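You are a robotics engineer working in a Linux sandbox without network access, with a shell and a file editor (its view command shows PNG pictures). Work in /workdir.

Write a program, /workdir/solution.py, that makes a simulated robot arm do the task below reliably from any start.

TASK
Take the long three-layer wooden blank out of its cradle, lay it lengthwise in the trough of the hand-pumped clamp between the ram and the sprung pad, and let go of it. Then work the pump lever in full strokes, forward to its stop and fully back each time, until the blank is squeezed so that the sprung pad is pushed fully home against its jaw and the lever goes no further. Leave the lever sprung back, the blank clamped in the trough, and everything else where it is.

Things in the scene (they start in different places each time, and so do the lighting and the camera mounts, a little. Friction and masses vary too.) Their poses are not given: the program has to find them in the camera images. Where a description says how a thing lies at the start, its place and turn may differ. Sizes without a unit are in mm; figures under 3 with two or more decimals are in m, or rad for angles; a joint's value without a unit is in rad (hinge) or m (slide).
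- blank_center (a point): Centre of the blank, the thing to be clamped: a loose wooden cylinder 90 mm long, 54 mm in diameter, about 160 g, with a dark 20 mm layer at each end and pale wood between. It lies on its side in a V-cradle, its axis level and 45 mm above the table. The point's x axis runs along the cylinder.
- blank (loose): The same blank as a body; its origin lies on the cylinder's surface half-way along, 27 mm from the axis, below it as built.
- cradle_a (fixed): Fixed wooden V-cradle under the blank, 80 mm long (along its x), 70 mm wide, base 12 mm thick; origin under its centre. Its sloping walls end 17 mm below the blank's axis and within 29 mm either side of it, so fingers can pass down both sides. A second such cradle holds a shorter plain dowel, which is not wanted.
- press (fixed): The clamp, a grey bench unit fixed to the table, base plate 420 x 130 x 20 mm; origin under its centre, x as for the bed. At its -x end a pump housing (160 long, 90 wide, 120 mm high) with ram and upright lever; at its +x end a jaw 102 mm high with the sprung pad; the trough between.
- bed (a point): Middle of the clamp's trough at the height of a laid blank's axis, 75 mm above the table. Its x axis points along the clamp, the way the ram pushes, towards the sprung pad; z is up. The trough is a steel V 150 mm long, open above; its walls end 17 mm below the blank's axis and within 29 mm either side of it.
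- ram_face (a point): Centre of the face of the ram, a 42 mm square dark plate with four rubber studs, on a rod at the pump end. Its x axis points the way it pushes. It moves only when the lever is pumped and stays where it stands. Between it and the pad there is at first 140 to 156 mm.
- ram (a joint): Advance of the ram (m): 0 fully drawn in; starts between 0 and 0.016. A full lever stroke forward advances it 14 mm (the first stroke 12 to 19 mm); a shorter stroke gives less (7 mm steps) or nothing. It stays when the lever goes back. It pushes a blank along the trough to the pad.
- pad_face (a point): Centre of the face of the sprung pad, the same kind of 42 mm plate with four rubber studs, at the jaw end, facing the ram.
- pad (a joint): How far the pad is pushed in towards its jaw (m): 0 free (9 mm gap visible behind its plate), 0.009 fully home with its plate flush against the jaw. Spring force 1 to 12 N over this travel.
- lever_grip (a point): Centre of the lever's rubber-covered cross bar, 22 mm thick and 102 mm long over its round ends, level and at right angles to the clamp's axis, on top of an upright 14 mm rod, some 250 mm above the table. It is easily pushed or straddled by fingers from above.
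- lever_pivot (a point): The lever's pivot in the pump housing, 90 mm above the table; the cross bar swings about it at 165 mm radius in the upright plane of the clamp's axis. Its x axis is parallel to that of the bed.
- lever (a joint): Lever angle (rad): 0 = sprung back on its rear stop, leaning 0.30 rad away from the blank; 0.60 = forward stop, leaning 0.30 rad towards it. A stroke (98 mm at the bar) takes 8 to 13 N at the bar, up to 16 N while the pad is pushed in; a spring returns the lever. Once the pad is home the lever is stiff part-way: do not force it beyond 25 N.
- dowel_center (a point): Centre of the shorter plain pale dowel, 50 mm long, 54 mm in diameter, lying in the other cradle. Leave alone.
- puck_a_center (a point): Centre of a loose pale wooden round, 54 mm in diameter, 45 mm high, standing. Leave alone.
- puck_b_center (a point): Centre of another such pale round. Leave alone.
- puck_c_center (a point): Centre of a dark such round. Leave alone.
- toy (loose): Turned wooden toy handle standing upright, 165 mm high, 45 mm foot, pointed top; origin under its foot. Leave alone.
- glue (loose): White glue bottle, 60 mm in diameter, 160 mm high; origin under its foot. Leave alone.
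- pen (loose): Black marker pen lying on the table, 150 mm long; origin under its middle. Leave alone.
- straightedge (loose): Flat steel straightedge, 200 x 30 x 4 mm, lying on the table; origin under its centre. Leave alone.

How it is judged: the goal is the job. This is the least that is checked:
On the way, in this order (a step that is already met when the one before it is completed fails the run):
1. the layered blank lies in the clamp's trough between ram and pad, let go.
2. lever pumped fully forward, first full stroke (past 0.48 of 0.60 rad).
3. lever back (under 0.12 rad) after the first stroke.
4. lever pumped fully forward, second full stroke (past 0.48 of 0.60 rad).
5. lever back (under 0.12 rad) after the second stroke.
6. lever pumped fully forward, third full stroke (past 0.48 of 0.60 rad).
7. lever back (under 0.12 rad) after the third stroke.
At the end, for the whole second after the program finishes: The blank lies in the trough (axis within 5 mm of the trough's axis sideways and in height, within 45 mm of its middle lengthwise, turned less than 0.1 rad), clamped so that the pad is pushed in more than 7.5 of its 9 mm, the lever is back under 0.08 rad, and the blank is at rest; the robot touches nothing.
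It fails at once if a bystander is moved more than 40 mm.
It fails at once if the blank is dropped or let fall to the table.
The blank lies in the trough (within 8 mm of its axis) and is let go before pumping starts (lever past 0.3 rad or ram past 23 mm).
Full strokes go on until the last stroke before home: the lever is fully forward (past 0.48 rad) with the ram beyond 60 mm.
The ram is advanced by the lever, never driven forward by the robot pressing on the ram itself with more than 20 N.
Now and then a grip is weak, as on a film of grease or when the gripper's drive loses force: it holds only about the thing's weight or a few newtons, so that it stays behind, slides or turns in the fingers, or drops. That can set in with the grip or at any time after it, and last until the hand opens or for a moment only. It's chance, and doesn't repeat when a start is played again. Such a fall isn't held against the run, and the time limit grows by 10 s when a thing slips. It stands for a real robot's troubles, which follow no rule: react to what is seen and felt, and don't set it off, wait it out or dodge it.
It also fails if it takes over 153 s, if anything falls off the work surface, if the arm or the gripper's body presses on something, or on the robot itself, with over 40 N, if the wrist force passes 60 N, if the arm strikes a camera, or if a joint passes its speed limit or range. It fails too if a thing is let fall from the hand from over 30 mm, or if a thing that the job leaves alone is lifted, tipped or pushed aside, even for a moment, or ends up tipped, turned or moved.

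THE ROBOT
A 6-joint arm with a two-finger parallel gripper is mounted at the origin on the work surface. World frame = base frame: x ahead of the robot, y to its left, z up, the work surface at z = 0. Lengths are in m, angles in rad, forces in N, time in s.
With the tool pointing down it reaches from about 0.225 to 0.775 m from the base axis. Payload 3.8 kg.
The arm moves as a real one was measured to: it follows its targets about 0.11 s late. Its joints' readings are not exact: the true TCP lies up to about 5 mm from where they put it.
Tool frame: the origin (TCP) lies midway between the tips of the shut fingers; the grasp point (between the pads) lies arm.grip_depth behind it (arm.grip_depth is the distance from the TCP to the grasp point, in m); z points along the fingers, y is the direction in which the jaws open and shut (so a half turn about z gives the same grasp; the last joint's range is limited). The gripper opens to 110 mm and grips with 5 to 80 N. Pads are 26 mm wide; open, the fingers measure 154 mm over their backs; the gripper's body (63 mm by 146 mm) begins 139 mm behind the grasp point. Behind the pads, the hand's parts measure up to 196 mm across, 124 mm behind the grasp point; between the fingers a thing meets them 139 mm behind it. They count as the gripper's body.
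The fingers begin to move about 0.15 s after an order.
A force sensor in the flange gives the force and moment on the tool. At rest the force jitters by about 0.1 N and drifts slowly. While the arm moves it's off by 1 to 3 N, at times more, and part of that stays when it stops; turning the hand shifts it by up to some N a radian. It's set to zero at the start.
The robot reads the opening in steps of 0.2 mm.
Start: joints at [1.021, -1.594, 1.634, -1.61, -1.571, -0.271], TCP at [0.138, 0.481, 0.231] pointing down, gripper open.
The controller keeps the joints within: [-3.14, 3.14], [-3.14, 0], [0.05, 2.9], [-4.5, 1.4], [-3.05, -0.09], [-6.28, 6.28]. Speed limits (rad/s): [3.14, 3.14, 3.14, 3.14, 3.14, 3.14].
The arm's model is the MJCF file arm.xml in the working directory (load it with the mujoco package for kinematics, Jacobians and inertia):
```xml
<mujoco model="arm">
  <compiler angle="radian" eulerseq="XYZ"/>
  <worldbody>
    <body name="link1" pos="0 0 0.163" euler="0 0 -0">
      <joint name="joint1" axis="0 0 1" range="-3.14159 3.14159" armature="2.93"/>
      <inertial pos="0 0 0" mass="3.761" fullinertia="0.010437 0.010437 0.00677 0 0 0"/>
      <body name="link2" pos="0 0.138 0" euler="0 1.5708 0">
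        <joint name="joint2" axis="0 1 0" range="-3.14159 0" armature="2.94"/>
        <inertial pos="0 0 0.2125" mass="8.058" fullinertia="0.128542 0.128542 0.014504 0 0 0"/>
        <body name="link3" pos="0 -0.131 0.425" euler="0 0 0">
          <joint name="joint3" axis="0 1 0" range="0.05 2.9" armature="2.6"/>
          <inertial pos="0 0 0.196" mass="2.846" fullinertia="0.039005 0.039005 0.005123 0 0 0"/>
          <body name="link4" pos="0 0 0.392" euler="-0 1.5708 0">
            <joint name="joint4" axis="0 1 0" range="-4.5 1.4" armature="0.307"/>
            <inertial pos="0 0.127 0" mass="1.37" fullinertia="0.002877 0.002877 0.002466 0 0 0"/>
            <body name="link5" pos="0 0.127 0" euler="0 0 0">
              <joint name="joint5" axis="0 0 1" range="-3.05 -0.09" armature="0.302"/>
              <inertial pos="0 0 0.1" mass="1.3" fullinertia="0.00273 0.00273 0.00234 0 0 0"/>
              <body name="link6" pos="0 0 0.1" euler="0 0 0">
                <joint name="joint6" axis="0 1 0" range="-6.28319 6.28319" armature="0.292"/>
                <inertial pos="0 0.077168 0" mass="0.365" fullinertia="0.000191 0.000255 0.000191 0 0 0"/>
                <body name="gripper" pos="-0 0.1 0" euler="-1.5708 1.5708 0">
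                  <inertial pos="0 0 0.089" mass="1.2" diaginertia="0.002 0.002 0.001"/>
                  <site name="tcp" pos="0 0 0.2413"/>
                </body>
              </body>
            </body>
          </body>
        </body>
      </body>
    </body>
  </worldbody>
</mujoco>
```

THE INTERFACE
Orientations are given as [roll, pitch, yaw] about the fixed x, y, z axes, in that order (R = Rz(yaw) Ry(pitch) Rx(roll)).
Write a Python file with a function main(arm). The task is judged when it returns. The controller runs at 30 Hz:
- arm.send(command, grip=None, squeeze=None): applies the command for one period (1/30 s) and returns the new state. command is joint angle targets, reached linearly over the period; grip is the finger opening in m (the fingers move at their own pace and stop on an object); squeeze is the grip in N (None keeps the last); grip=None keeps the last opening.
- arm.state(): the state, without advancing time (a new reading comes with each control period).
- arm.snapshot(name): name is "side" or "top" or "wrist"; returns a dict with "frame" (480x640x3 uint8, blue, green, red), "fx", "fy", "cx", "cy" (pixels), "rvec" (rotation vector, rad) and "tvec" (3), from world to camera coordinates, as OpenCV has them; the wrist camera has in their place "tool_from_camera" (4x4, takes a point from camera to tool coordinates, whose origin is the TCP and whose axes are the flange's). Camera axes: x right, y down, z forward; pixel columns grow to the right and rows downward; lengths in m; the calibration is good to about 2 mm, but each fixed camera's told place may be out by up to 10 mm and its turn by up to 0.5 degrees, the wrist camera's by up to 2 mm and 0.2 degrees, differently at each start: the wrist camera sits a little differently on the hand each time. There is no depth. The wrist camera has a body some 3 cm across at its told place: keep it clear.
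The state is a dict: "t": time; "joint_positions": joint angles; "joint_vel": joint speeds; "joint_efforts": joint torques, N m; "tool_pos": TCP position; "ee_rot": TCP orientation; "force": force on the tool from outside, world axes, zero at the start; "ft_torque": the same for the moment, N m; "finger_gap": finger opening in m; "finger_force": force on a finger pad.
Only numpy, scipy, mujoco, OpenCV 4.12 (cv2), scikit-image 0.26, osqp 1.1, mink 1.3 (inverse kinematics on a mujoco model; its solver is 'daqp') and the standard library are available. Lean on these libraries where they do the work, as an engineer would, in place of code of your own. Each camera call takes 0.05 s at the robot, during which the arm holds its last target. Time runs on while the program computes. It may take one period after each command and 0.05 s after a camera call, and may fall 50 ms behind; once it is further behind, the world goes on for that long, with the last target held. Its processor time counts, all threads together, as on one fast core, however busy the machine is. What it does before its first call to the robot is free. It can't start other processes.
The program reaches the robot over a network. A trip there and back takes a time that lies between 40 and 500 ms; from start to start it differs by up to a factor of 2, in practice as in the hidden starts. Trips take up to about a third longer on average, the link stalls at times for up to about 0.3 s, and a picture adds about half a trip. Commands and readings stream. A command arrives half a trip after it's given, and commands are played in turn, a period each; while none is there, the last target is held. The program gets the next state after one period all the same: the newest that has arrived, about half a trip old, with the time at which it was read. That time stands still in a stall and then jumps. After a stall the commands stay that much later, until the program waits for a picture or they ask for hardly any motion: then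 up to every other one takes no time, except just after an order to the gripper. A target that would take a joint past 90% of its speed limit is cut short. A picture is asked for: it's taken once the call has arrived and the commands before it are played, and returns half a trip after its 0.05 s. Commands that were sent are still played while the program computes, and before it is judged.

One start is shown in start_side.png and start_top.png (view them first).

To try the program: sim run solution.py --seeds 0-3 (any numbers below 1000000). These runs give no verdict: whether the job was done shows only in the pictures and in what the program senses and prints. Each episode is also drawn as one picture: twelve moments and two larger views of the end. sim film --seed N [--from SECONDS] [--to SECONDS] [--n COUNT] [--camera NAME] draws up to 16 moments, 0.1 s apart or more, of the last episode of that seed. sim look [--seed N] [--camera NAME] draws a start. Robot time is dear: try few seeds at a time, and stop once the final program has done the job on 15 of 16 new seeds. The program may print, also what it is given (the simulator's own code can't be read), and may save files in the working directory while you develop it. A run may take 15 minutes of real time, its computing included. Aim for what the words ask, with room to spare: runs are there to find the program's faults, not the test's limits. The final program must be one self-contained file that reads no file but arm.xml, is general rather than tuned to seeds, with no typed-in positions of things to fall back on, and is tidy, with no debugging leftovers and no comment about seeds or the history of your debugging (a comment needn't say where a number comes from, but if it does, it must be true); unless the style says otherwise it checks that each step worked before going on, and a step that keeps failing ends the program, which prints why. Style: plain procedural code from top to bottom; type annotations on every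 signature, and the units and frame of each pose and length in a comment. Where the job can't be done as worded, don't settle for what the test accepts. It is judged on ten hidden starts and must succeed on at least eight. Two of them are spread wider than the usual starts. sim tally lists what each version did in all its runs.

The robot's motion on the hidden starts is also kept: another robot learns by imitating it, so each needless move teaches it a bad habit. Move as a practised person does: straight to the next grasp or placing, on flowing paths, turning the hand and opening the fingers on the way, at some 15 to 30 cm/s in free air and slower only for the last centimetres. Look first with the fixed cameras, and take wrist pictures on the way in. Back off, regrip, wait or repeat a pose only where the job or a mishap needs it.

View /workdir/start_side.png

View /workdir/start_top.png

```bash
cd /workdir; ls -la; cat arm.xml | head -5; sim --help; sim run --help; sim look --help; sim film --help; nproc; python --version
```

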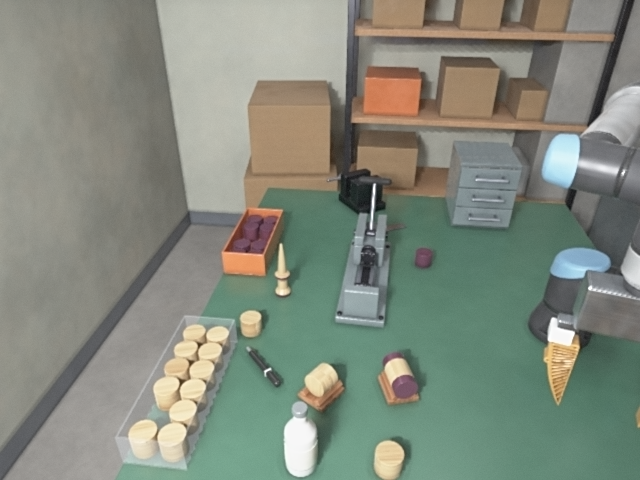

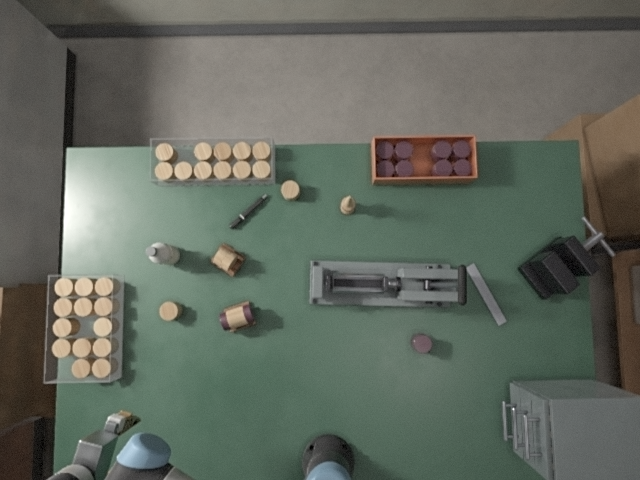

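```text
total 780
drwxr-xr-x  3 agent agent   4096 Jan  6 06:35 .
drwxr-xr-x 23 root  root    4096 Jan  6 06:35 ..
-rw-r--r--  1 agent agent   1907 Jan  1  1970 arm.xml
drwxr-xr-x  2 agent agent   4096 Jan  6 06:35 pics
-rw-r--r--  1 agent agent 380315 Jan  1  1970 start_side.png
-rw-r--r--  1 agent agent 398582 Jan  1  1970 start_top.png
<mujoco model="arm">
  <compiler angle="radian" eulerseq="XYZ"/>
  <worldbody>
    <body name="link1" pos="0 0 0.163" euler="0 0 -0">
      <joint name="joint1" axis="0 0 1" range="-3.14159 3.14159" armature="2.93"/>
usage: sim [-h] {run,look,film,tally} ...

positional arguments:
  {run,look,film,tally}

options:
  -h, --help            show this help message and exit
usage: sim run [-h] [--seeds SEEDS] [--film] program

positional arguments:
  program

options:
  -h, --help     show this help message and exit
  --seeds SEEDS
  --film
usage: sim look [-h] [--seed SEED] [--camera CAMERA]

options:
  -h, --help       show this help message and exit
  --seed SEED
  --camera CAMERA
usage: sim film [-h] [--seed SEED] [--from START] [--to STOP] [--n N]
                [--camera CAMERA]

options:
  -h, --help       show this help message and exit
  --seed SEED
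  --from START
  --to STOP
  --n N
  --camera CAMERA
4
Python 3.13.15
```

```bash
cd /workdir; mkdir -p dev data; cat > dev/cap.py <<'E'
import numpy as np, pickle, time, os
def main(arm):
    s=arm.state(); print(s)
    d={n:arm.snapshot(n) for n in ("top","side","wrist")}
    d['state']=arm.state()
    print(d['state']['t'])
    for n in ("top","side","wrist"): print(n,{k:v for k,v in d[n].items() if k!='frame'})
    pickle.dump(d,open('data/cap_%d.pkl'%time.time_ns(),'wb'))
E
time sim run dev/cap.py --seeds 0-7; ls data pics; sim tally
```

```text
seed 0: ran (3.6 s)
  peaks (forces smoothed over 0.04 s; joint_speed as a share of its limit): {'wrist_N': 0.03, 'joint_speed': 0.0}
  printed:
    {'t': 0.0, 'joint_positions': array([ 1.020696, -1.594296,  1.6338  , -1.610304, -1.5708  , -0.271308]), 'joint_vel': array([ 0.00101178, -0.00086249, -0.00190453, -0.00039915, -0.002124  ,
           -0.00020269]), 'joint_efforts': array([ 1.50832663e-02, -2.32696337e+01, -2.45770038e+01, -2.83959094e+00,
            1.41579742e-02,  7.28959042e-03]), 'tool_pos': array([0.13759414, 0.48069435, 0.23110148]), 'ee_rot': array([-3.14158813e+00,  2.55445470e-06, -1.84958865e+00]), 'force': array([0., 0., 0.]), 'ft_torque': array([-3.09937747e-05, -4.36092312e-04,  2.63796775e-04]), 'finger_force': 0.0, 'finger_gap': 0.110446}
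    2.0583
    top {'fx': 463.4563260989575, 'fy': 463.4563260989575, 'cx': 329.3535360895091, 'cy': 242.1036459090892, 'rvec': array([ 2.16553412, -2.18757558,  0.09937718]), 'tvec': array([-0.03204241,  0.63185224,  1.34084981])}
    side {'fx': 486.98765879787163, 'fy': 486.98765879787163, 'cx': 322.1874312175394, 'cy': 251.1751533300099, 'rvec': array([ 0.19012681, -2.69233399,  1.51504827]), 'tvec': array([0.60571006, 0.20029537, 1.27328505])}
    wrist {'fx': 385.6097861882239, 'fy': 385.6097861882239, 'cx': 312.64209122413376, 'cy': 235.0077497254609, 'tool_from_camera': array([[ 7.10811807e-04,  9.79518352e-01,  2.01353654e-01,
            -6.49499942e-02],
           [-9.99999349e-01,  5.16610044e-04,  1.01702811e-03,
            -8.73051066e-03],
           [ 8.92176376e-04, -2.01354245e-01,  9.79518081e-01,
            -2.21616119e-01],
           [ 0.00000000e+00,  0.00000000e+00,  0.00000000e+00,
             1.00000000e+00]])}
seed 1: ran (2.99 s)
  peaks (forces smoothed over 0.04 s; joint_speed as a share of its limit): {'wrist_N': 0.03, 'joint_speed': 0.0}
  printed:
    {'t': 0.0, 'joint_positions': array([ 1.020696, -1.594296,  1.6338  , -1.610304, -1.5708  , -0.271296]), 'joint_vel': array([-0.00063619,  0.00029921, -0.00155304,  0.0004935 ,  0.00246179,
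            0.00187668]), 'joint_efforts': array([ 1.90649350e-02, -2.32937108e+01, -2.45679163e+01, -2.83686418e+00,
            3.44476717e-02,  1.70435898e-02]), 'tool_pos': array([0.13759414, 0.48069435, 0.23110148]), 'ee_rot': array([-3.14158813e+00,  2.55450898e-06, -1.84960065e+00]), 'force': array([0., 0., 0.]), 'ft_torque': array([0.00505456, 0.00336951, 0.00190461]), 'finger_force': 0.0, 'finger_gap': 0.110446}
    1.525
    top {'fx': 463.4563260989575, 'fy': 463.4563260989575, 'cx': 329.3535360895091, 'cy': 242.1036459090892, 'rvec': array([ 2.14658848, -2.19050112,  0.10178395]), 'tvec': array([-0.0053953 ,  0.62345317,  1.35515716])}
    side {'fx': 486.98765879787163, 'fy': 486.98765879787163, 'cx': 322.1874312175394, 'cy': 251.1751533300099, 'rvec': array([ 0.1245793 , -2.68407615,  1.49811412]), 'tvec': array([0.6104962 , 0.17158404, 1.2961697 ])}
    wrist {'fx': 385.6097861882239, 'fy': 385.6097861882239, 'cx': 312.64209122413376, 'cy': 235.0077497254609, 'tool_from_camera': array([[ 7.10811807e-04,  9.79518352e-01,  2.01353654e-01,
            -6.49500401e-02],
           [-9.99999349e-01,  5.16610044e-04,  1.01702811e-03,
            -8.73127383e-03],
           [ 8.92176376e-04, -2.01354245e-01,  9.79518081e-01,
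            -2.21613490e-01],
           [ 0.00000000e+00,  0.00000000e+00,  0.00000000e+00,
             1.00000000e+00]])}
seed 2: ran (3.68 s)
  peaks (forces smoothed over 0.04 s; joint_speed as a share of its limit): {'wrist_N': 0.03, 'joint_speed': 0.0}
  printed:
    {'t': 0.0, 'joint_positions': array([ 1.020708, -1.594296,  1.6338  , -1.610304, -1.5708  , -0.271296]), 'joint_vel': array([-0.00093338, -0.00118868,  0.00199743,  0.00145251,  0.00130707,
           -0.001955  ]), 'joint_efforts': array([ 1.51492268e-02, -2.33098957e+01, -2.45777214e+01, -2.83995698e+00,
            1.58240305e-02, -1.32809738e-02]), 'tool_pos': array([0.13758837, 0.480696  , 0.23110148]), 'ee_rot': array([-3.14158813e+00,  2.55450898e-06, -1.84958865e+00]), 'force': array([0., 0., 0.]), 'ft_torque': array([-7.75931980e-05,  7.34316829e-04,  5.53743512e-04]), 'finger_force': 0.0, 'finger_gap': 0.110446}
    2.1333
    top {'fx': 463.4563260989575, 'fy': 463.4563260989575, 'cx': 329.3535360895091, 'cy': 242.1036459090892, 'rvec': array([ 2.19902705, -2.16619786,  0.12959167]), 'tvec': array([-0.04795899,  0.63537718,  1.36423375])}
    side {'fx': 486.98765879787163, 'fy': 486.98765879787163, 'cx': 322.1874312175394, 'cy': 251.1751533300099, 'rvec': array([ 0.18325599, -2.68703224,  1.48675014]), 'tvec': array([0.62721334, 0.19634419, 1.30364426])}
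    wrist {'fx': 385.6097861882239, 'fy': 385.6097861882239, 'cx': 312.64209122413376, 'cy': 235.0077497254609, 'tool_from_camera': array([[ 7.10811807e-04,  9.79518352e-01,  2.01353654e-01,
            -6.49533156e-02],
           [-9.99999349e-01,  5.16610044e-04,  1.01702811e-03,
            -8.73551625e-03],
           [ 8.92176376e-04, -2.01354245e-01,  9.79518081e-01,
            -2.21612231e-01],
           [ 0.00000000e+00,  0.00000000e+00,  0.00000000e+00,
             1.00000000e+00]])}
seed 3: ran (3.54 s)
  peaks (forces smoothed over 0.04 s; joint_speed as a share of its limit): {'wrist_N': 0.03, 'joint_speed': 0.0}
  printed:
    {'t': 0.0, 'joint_positions': array([ 1.020696, -1.594296,  1.6338  , -1.610304, -1.5708  , -0.271296]), 'joint_vel': array([-0.00132584,  0.00106981,  0.00074278,  0.00192689, -0.00060771,
           -0.00139536]), 'joint_efforts': array([-2.18394097e-04, -2.33370880e+01, -2.45818579e+01, -2.81935764e+00,
            2.44884319e-02, -2.68794412e-03]), 'tool_pos': array([0.13759414, 0.48069435, 0.23110148]), 'ee_rot': array([-3.14158813e+00,  2.55450898e-06, -1.84960065e+00]), 'force': array([0., 0., 0.]), 'ft_torque': array([-0.00397917,  0.00062325,  0.00303342]), 'finger_force': 0.0, 'finger_gap': 0.110446}
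    2.0167
    top {'fx': 463.4563260989575, 'fy': 463.4563260989575, 'cx': 329.3535360895091, 'cy': 242.1036459090892, 'rvec': array([ 2.21010649, -2.15906675,  0.06580695]), 'tvec': array([-0.02919575,  0.6067162 ,  1.38263503])}
    side {'fx': 486.98765879787163, 'fy': 486.98765879787163, 'cx': 322.1874312175394, 'cy': 251.1751533300099, 'rvec': array([ 0.1704721 , -2.66250556,  1.55106457]), 'tvec': array([0.59243836, 0.21811806, 1.29363296])}
    wrist {'fx': 385.6097861882239, 'fy': 385.6097861882239, 'cx': 312.64209122413376, 'cy': 235.0077497254609, 'tool_from_camera': array([[ 7.10811807e-04,  9.79518352e-01,  2.01353654e-01,
            -6.49509802e-02],
           [-9.99999349e-01,  5.16610044e-04,  1.01702811e-03,
            -8.73217018e-03],
           [ 8.92176376e-04, -2.01354245e-01,  9.79518081e-01,
            -2.21614337e-01],
           [ 0.00000000e+00,  0.00000000e+00,  0.00000000e+00,
             1.00000000e+00]])}
seed 4: ran (2.98 s)
  peaks (forces smoothed over 0.04 s; joint_speed as a share of its limit): {'wrist_N': 0.03, 'joint_speed': 0.0}
  printed:
    {'t': 0.0, 'joint_positions': array([ 1.020696, -1.594296,  1.6338  , -1.610304, -1.5708  , -0.271296]), 'joint_vel': array([-0.00044037,  0.00044344, -0.00019587, -0.00047106, -0.00123685,
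            0.00036419]), 'joint_efforts': array([ 1.19471196e-02, -2.33241419e+01, -2.45819401e+01, -2.83267566e+00,
           -5.96522396e-04, -1.01024596e-02]), 'tool_pos': array([0.13759414, 0.48069435, 0.23110148]), 'ee_rot': array([-3.14158813e+00,  2.55450898e-06, -1.84960065e+00]), 'force': array([0., 0., 0.]), 'ft_torque': array([ 0.00070587, -0.00132022,  0.00617798]), 'finger_force': 0.0, 'finger_gap': 0.110446}
    1.5167
    top {'fx': 463.4563260989575, 'fy': 463.4563260989575, 'cx': 329.3535360895091, 'cy': 242.1036459090892, 'rvec': array([ 2.17182568, -2.15310048,  0.09383583]), 'tvec': array([-0.02146203,  0.62876216,  1.35523111])}
    side {'fx': 486.98765879787163, 'fy': 486.98765879787163, 'cx': 322.1874312175394, 'cy': 251.1751533300099, 'rvec': array([ 0.12732795, -2.71686721,  1.49754415]), 'tvec': array([0.58932963, 0.19305494, 1.29518237])}
    wrist {'fx': 385.6097861882239, 'fy': 385.6097861882239, 'cx': 312.64209122413376, 'cy': 235.0077497254609, 'tool_from_camera': array([[ 7.10811807e-04,  9.79518352e-01,  2.01353654e-01,
            -6.49489694e-02],
           [-9.99999349e-01,  5.16610044e-04,  1.01702811e-03,
            -8.73009189e-03],
           [ 8.92176376e-04, -2.01354245e-01,  9.79518081e-01,
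            -2.21613117e-01],
           [ 0.00000000e+00,  0.00000000e+00,  0.00000000e+00,
             1.00000000e+00]])}
seed 5: ran (3.58 s)
  peaks (forces smoothed over 0.04 s; joint_speed as a share of its limit): {'wrist_N': 0.03, 'joint_speed': 0.0}
  printed:
    {'t': 0.0, 'joint_positions': array([ 1.020696, -1.594296,  1.6338  , -1.610304, -1.5708  , -0.271308]), 'joint_vel': array([ 0.00046765,  0.00239419, -0.00067985, -0.00153432,  0.00059754,
           -0.00024016]), 'joint_efforts': array([ 1.37632960e-02, -2.33577940e+01, -2.46003309e+01, -2.82421288e+00,
           -5.52454464e-03,  8.49337345e-03]), 'tool_pos': array([0.13759414, 0.48069435, 0.23110148]), 'ee_rot': array([-3.14158813e+00,  2.55445470e-06, -1.84958865e+00]), 'force': array([0., 0., 0.]), 'ft_torque': array([-0.00594563, -0.00209114, -0.00050725]), 'finger_force': 0.0, 'finger_gap': 0.110446}
    2.0333
    top {'fx': 463.4563260989575, 'fy': 463.4563260989575, 'cx': 329.3535360895091, 'cy': 242.1036459090892, 'rvec': array([ 2.16543222, -2.20518895,  0.11223997]), 'tvec': array([-0.02547688,  0.61759   ,  1.35198443])}
    side {'fx': 486.98765879787163, 'fy': 486.98765879787163, 'cx': 322.1874312175394, 'cy': 251.1751533300099, 'rvec': array([ 0.13210849, -2.66541873,  1.50668424]), 'tvec': array([0.60759077, 0.19328312, 1.2892847 ])}
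    wrist {'fx': 385.6097861882239, 'fy': 385.6097861882239, 'cx': 312.64209122413376, 'cy': 235.0077497254609, 'tool_from_camera': array([[ 7.10811807e-04,  9.79518352e-01,  2.01353654e-01,
            -6.49533784e-02],
           [-9.99999349e-01,  5.16610044e-04,  1.01702811e-03,
            -8.73516922e-03],
           [ 8.92176376e-04, -2.01354245e-01,  9.79518081e-01,
            -2.21613812e-01],
           [ 0.00000000e+00,  0.00000000e+00,  0.00000000e+00,
             1.00000000e+00]])}
seed 6: ran (2.88 s)
  peaks (forces smoothed over 0.04 s; joint_speed as a share of its limit): {'wrist_N': 0.03, 'joint_speed': 0.0}
  printed:
    {'t': 0.0, 'joint_positions': array([ 1.020696, -1.594296,  1.6338  , -1.610304, -1.5708  , -0.271296]), 'joint_vel': array([-0.00146821,  0.00193376,  0.00065754, -0.00065923, -0.0009004 ,
            0.00054198]), 'joint_efforts': array([ 6.23761920e-03, -2.33260799e+01, -2.45789362e+01, -2.81546901e+00,
            3.33962706e-02,  8.15548685e-03]), 'tool_pos': array([0.13759414, 0.48069435, 0.23110148]), 'ee_rot': array([-3.14158813e+00,  2.55450898e-06, -1.84960065e+00]), 'force': array([0., 0., 0.]), 'ft_torque': array([ 0.00073539, -0.00397891,  0.00274361]), 'finger_force': 0.0, 'finger_gap': 0.110446}
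    1.425
    top {'fx': 463.4563260989575, 'fy': 463.4563260989575, 'cx': 329.3535360895091, 'cy': 242.1036459090892, 'rvec': array([ 2.20042905, -2.16881991,  0.08796765]), 'tvec': array([-0.05199753,  0.62903039,  1.36146084])}
    side {'fx': 486.98765879787163, 'fy': 486.98765879787163, 'cx': 322.1874312175394, 'cy': 251.1751533300099, 'rvec': array([ 0.165186  , -2.6884554 ,  1.53715553]), 'tvec': array([0.58885103, 0.22321823, 1.29096251])}
    wrist {'fx': 385.6097861882239, 'fy': 385.6097861882239, 'cx': 312.64209122413376, 'cy': 235.0077497254609, 'tool_from_camera': array([[ 7.10811807e-04,  9.79518352e-01,  2.01353654e-01,
            -6.49501000e-02],
           [-9.99999349e-01,  5.16610044e-04,  1.01702811e-03,
            -8.73132211e-03],
           [ 8.92176376e-04, -2.01354245e-01,  9.79518081e-01,
            -2.21613577e-01],
           [ 0.00000000e+00,  0.00000000e+00,  0.00000000e+00,
             1.00000000e+00]])}
seed 7: ran (3.13 s)
  peaks (forces smoothed over 0.04 s; joint_speed as a share of its limit): {'wrist_N': 0.03, 'joint_speed': 0.0}
  printed:
    {'t': 0.0, 'joint_positions': array([ 1.020696, -1.594296,  1.6338  , -1.610304, -1.5708  , -0.271296]), 'joint_vel': array([-1.13021191e-03, -3.08604829e-05,  6.07891287e-04,  8.07299798e-04,
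            1.83911851e-03, -1.58021507e-03]), 'joint_efforts': array([ 1.14703538e-02, -2.33053785e+01, -2.45938185e+01, -2.79795849e+00,
            1.75503200e-03, -2.55894184e-02]), 'tool_pos': array([0.13759414, 0.48069435, 0.23110148]), 'ee_rot': array([-3.14158813e+00,  2.55450898e-06, -1.84960065e+00]), 'force': array([0., 0., 0.]), 'ft_torque': array([ 0.00468885, -0.00163433, -0.00432923]), 'finger_force': 0.0, 'finger_gap': 0.110446}
    1.6417
    top {'fx': 463.4563260989575, 'fy': 463.4563260989575, 'cx': 329.3535360895091, 'cy': 242.1036459090892, 'rvec': array([ 2.19402583, -2.12705364,  0.0985716 ]), 'tvec': array([-0.03278157,  0.62534066,  1.33705269])}
    side {'fx': 486.98765879787163, 'fy': 486.98765879787163, 'cx': 322.1874312175394, 'cy': 251.1751533300099, 'rvec': array([ 0.13011956, -2.69167491,  1.46554111]), 'tvec': array([0.60321872, 0.15817412, 1.2862905 ])}
    wrist {'fx': 385.6097861882239, 'fy': 385.6097861882239, 'cx': 312.64209122413376, 'cy': 235.0077497254609, 'tool_from_camera': array([[ 7.10811807e-04,  9.79518352e-01,  2.01353654e-01,
            -6.49485418e-02],
           [-9.99999349e-01,  5.16610044e-04,  1.01702811e-03,
            -8.73038616e-03],
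           [ 8.92176376e-04, -2.01354245e-01,  9.79518081e-01,
            -2.21610094e-01],
           [ 0.00000000e+00,  0.00000000e+00,  0.00000000e+00,
             1.00000000e+00]])}
8 run
data:
cap_1799217342501962723.pkl
cap_1799217342656479249.pkl
cap_1799217342761265508.pkl
cap_1799217342802569184.pkl
cap_1799217347180780295.pkl
cap_1799217347195714326.pkl
cap_1799217347486044505.pkl
cap_1799217347583872547.pkl

pics:
version 1, dev/cap.py: 8 runs, on seeds 0-7; peak wrist force 0 N, highest fall 0 mm, largest shift of a thing to be left alone 0 mm
The program as it stands hasn't run.

real	0m9.911s
user	0m0.024s
sys	0m0.005s
```

```bash
cd /workdir; cat > dev/mont.py <<'E'
import pickle,glob,cv2,numpy as np
fs=sorted(glob.glob('data/cap_*.pkl'))
D=[pickle.load(open(f,'rb')) for f in fs]
for n in ('top','side','wrist'):
    im=[d[n]['frame'] for d in D]
    cv2.imwrite(f'pics/m_{n}.png',np.vstack([np.hstack(im[i:i+2]) for i in (0,2,4,6)]))
for d in D:
  for n in ('top','side'):
    R=cv2.Rodrigues(d[n]['rvec'])[0]; print(n,-R.T@d[n]['tvec'])
E
python dev/mont.py
```

View /workdir/pics/m_top.png

View /workdir/pics/m_side.png

View /workdir/pics/m_wrist.png

```text
top [ 0.48687566 -0.02314742  1.4098192 ]
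side [0.48910604 1.06956142 0.8360719 ]
top [ 0.5143759  -0.02465427  1.4196641 ]
side [0.46888488 1.08333714 0.82375515]
top [ 0.50932879 -0.0352299   1.39193578]
side [0.48942775 1.05564832 0.82117286]
top [ 0.50181162 -0.00810503  1.4195976 ]
side [0.48648609 1.07595686 0.85853603]
top [ 0.48875201 -0.03683107  1.4114598 ]
side [0.50455442 1.04104109 0.85072634]
top [ 0.52430376 -0.03760911  1.40557807]
side [0.48793835 1.05996419 0.83758473]
top [ 0.48266632 -0.03468848  1.39487111]
side [0.47000777 1.05361709 0.84404909]
top [ 0.49890589 -0.01260981  1.40030792]
side [0.46993053 1.06585832 0.84373651]
```

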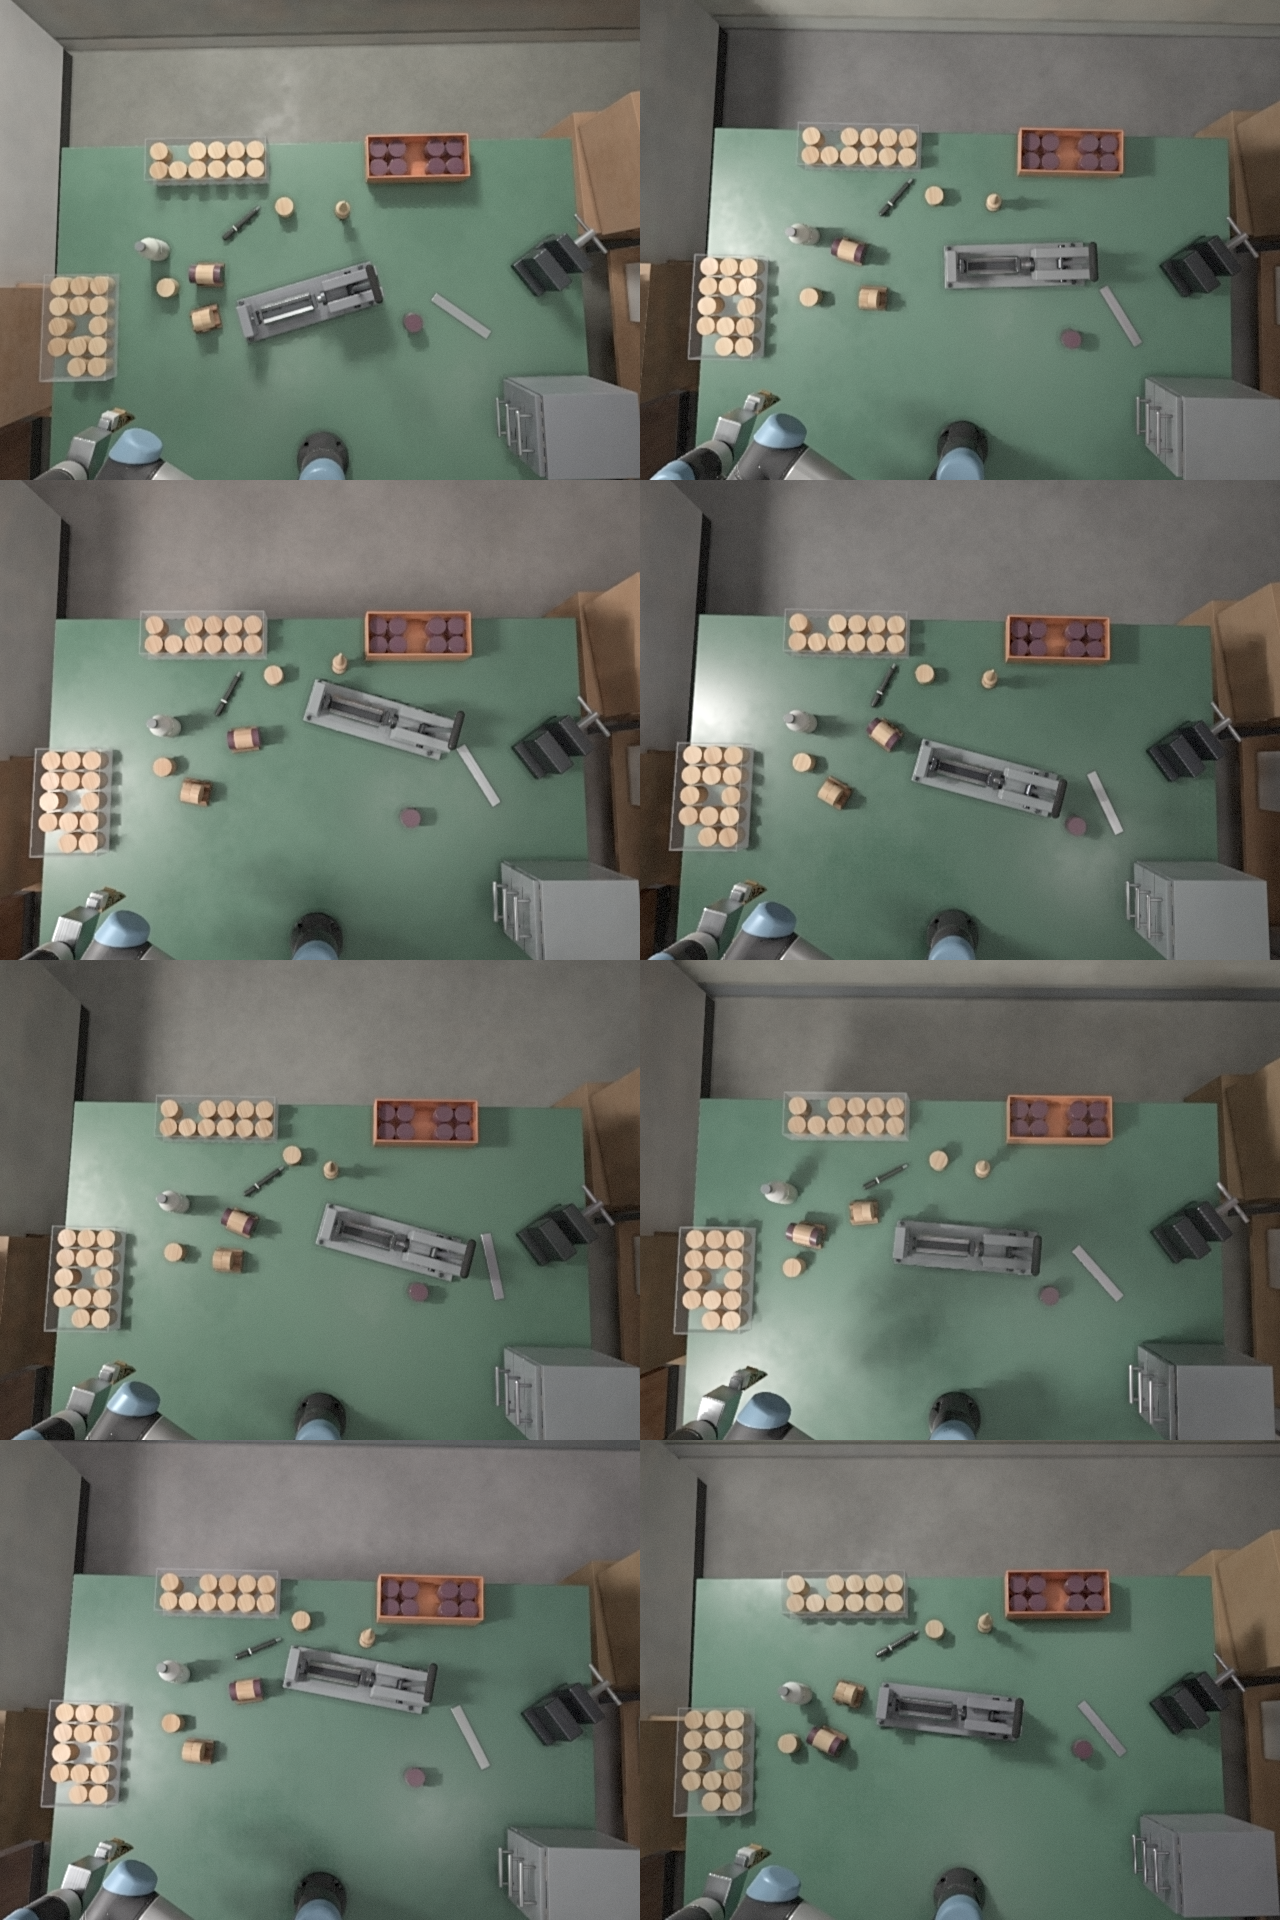

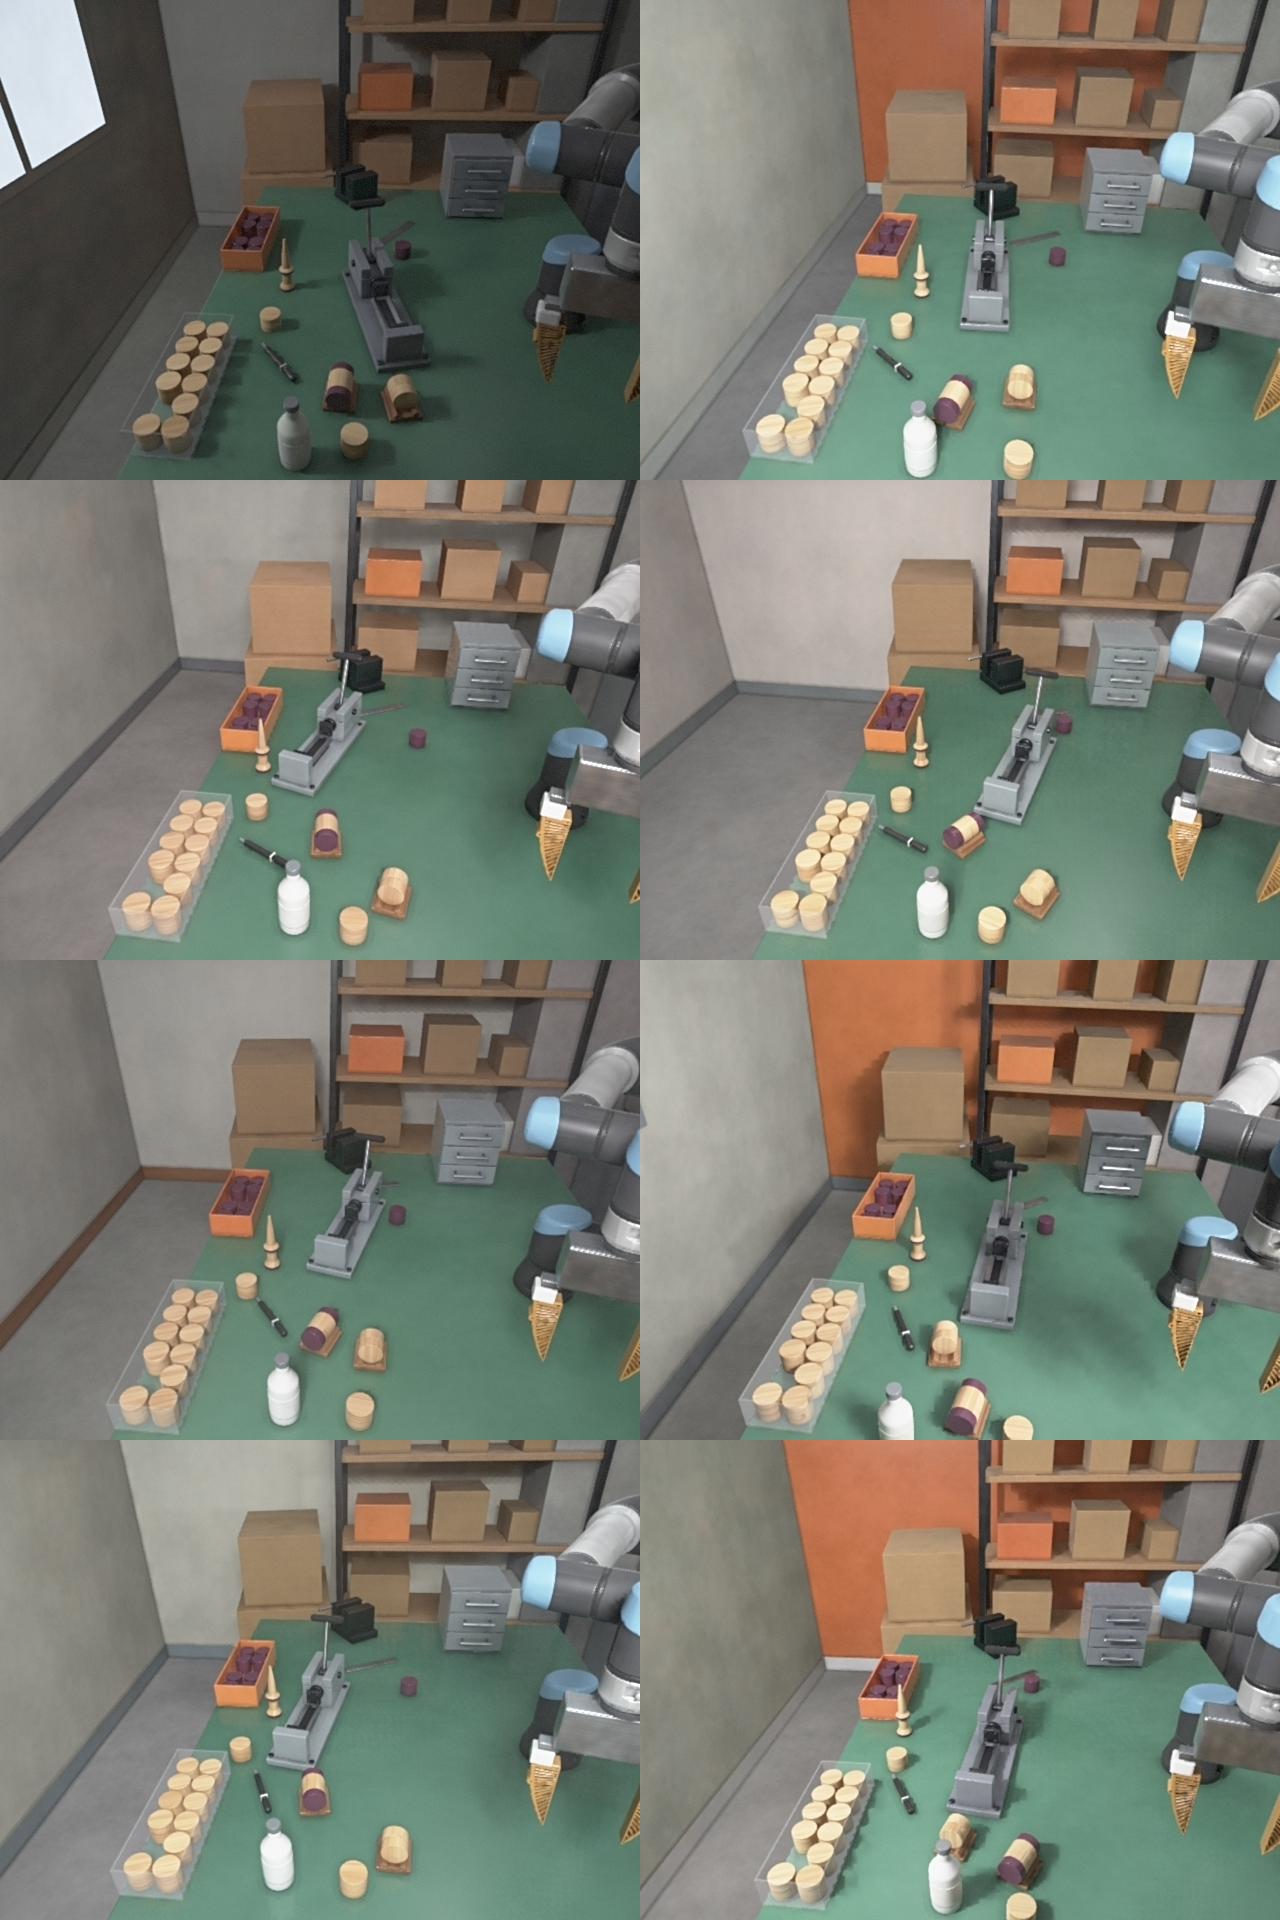

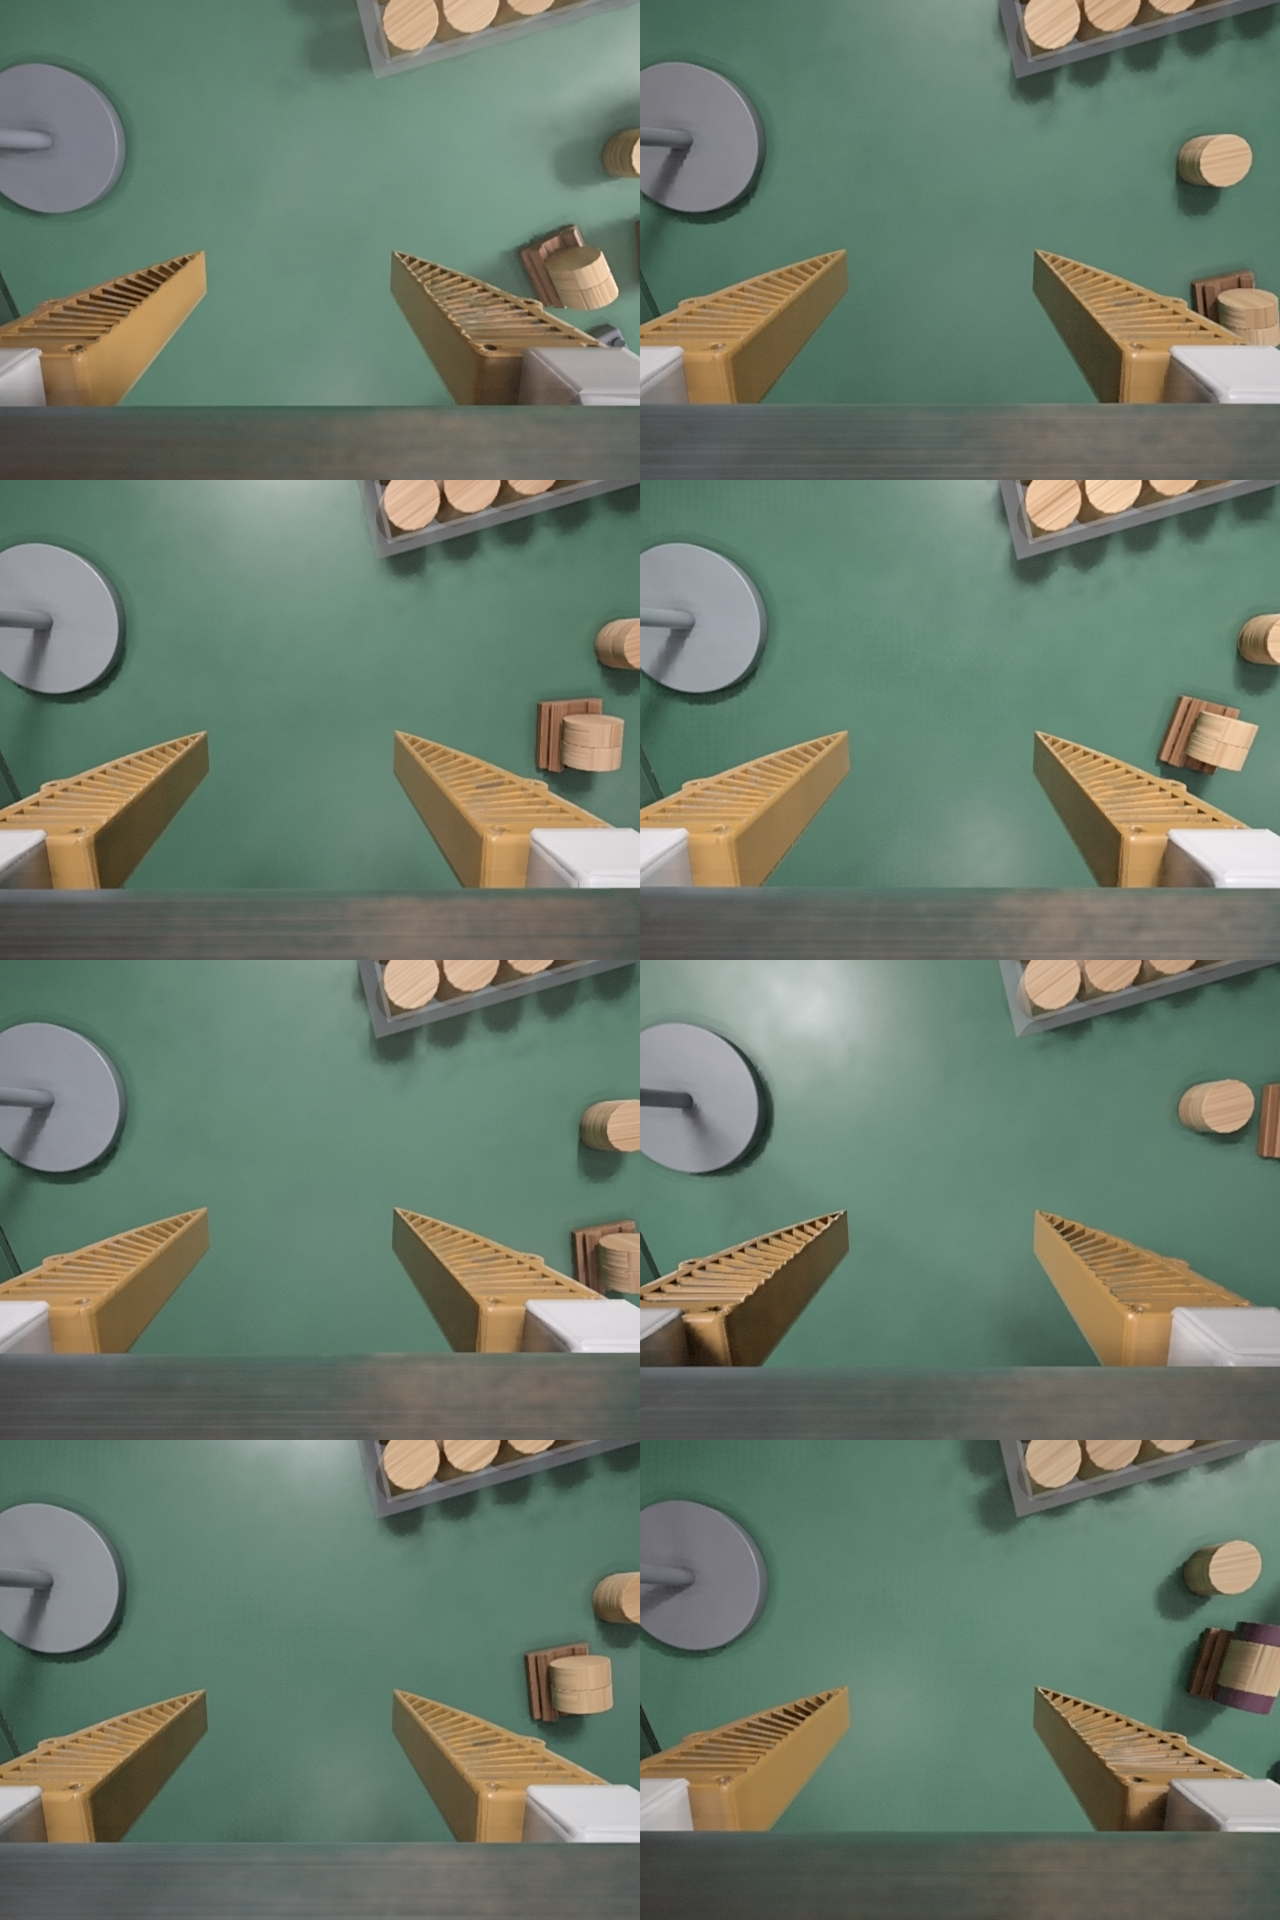

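```bash
cd /workdir; cat > dev/z.py <<'E'
import pickle,glob,cv2,numpy as np
fs=sorted(glob.glob('data/cap_*.pkl'))
D=[pickle.load(open(f,'rb')) for f in fs]
im=[cv2.resize(D[i]['top']['frame'][190:370,130:490],None,fx=4,fy=4,interpolation=cv2.INTER_CUBIC) for i in (0,5)]
cv2.imwrite('pics/z.png',np.vstack(im))
E
python dev/z.py
```

View /workdir/pics/z.png

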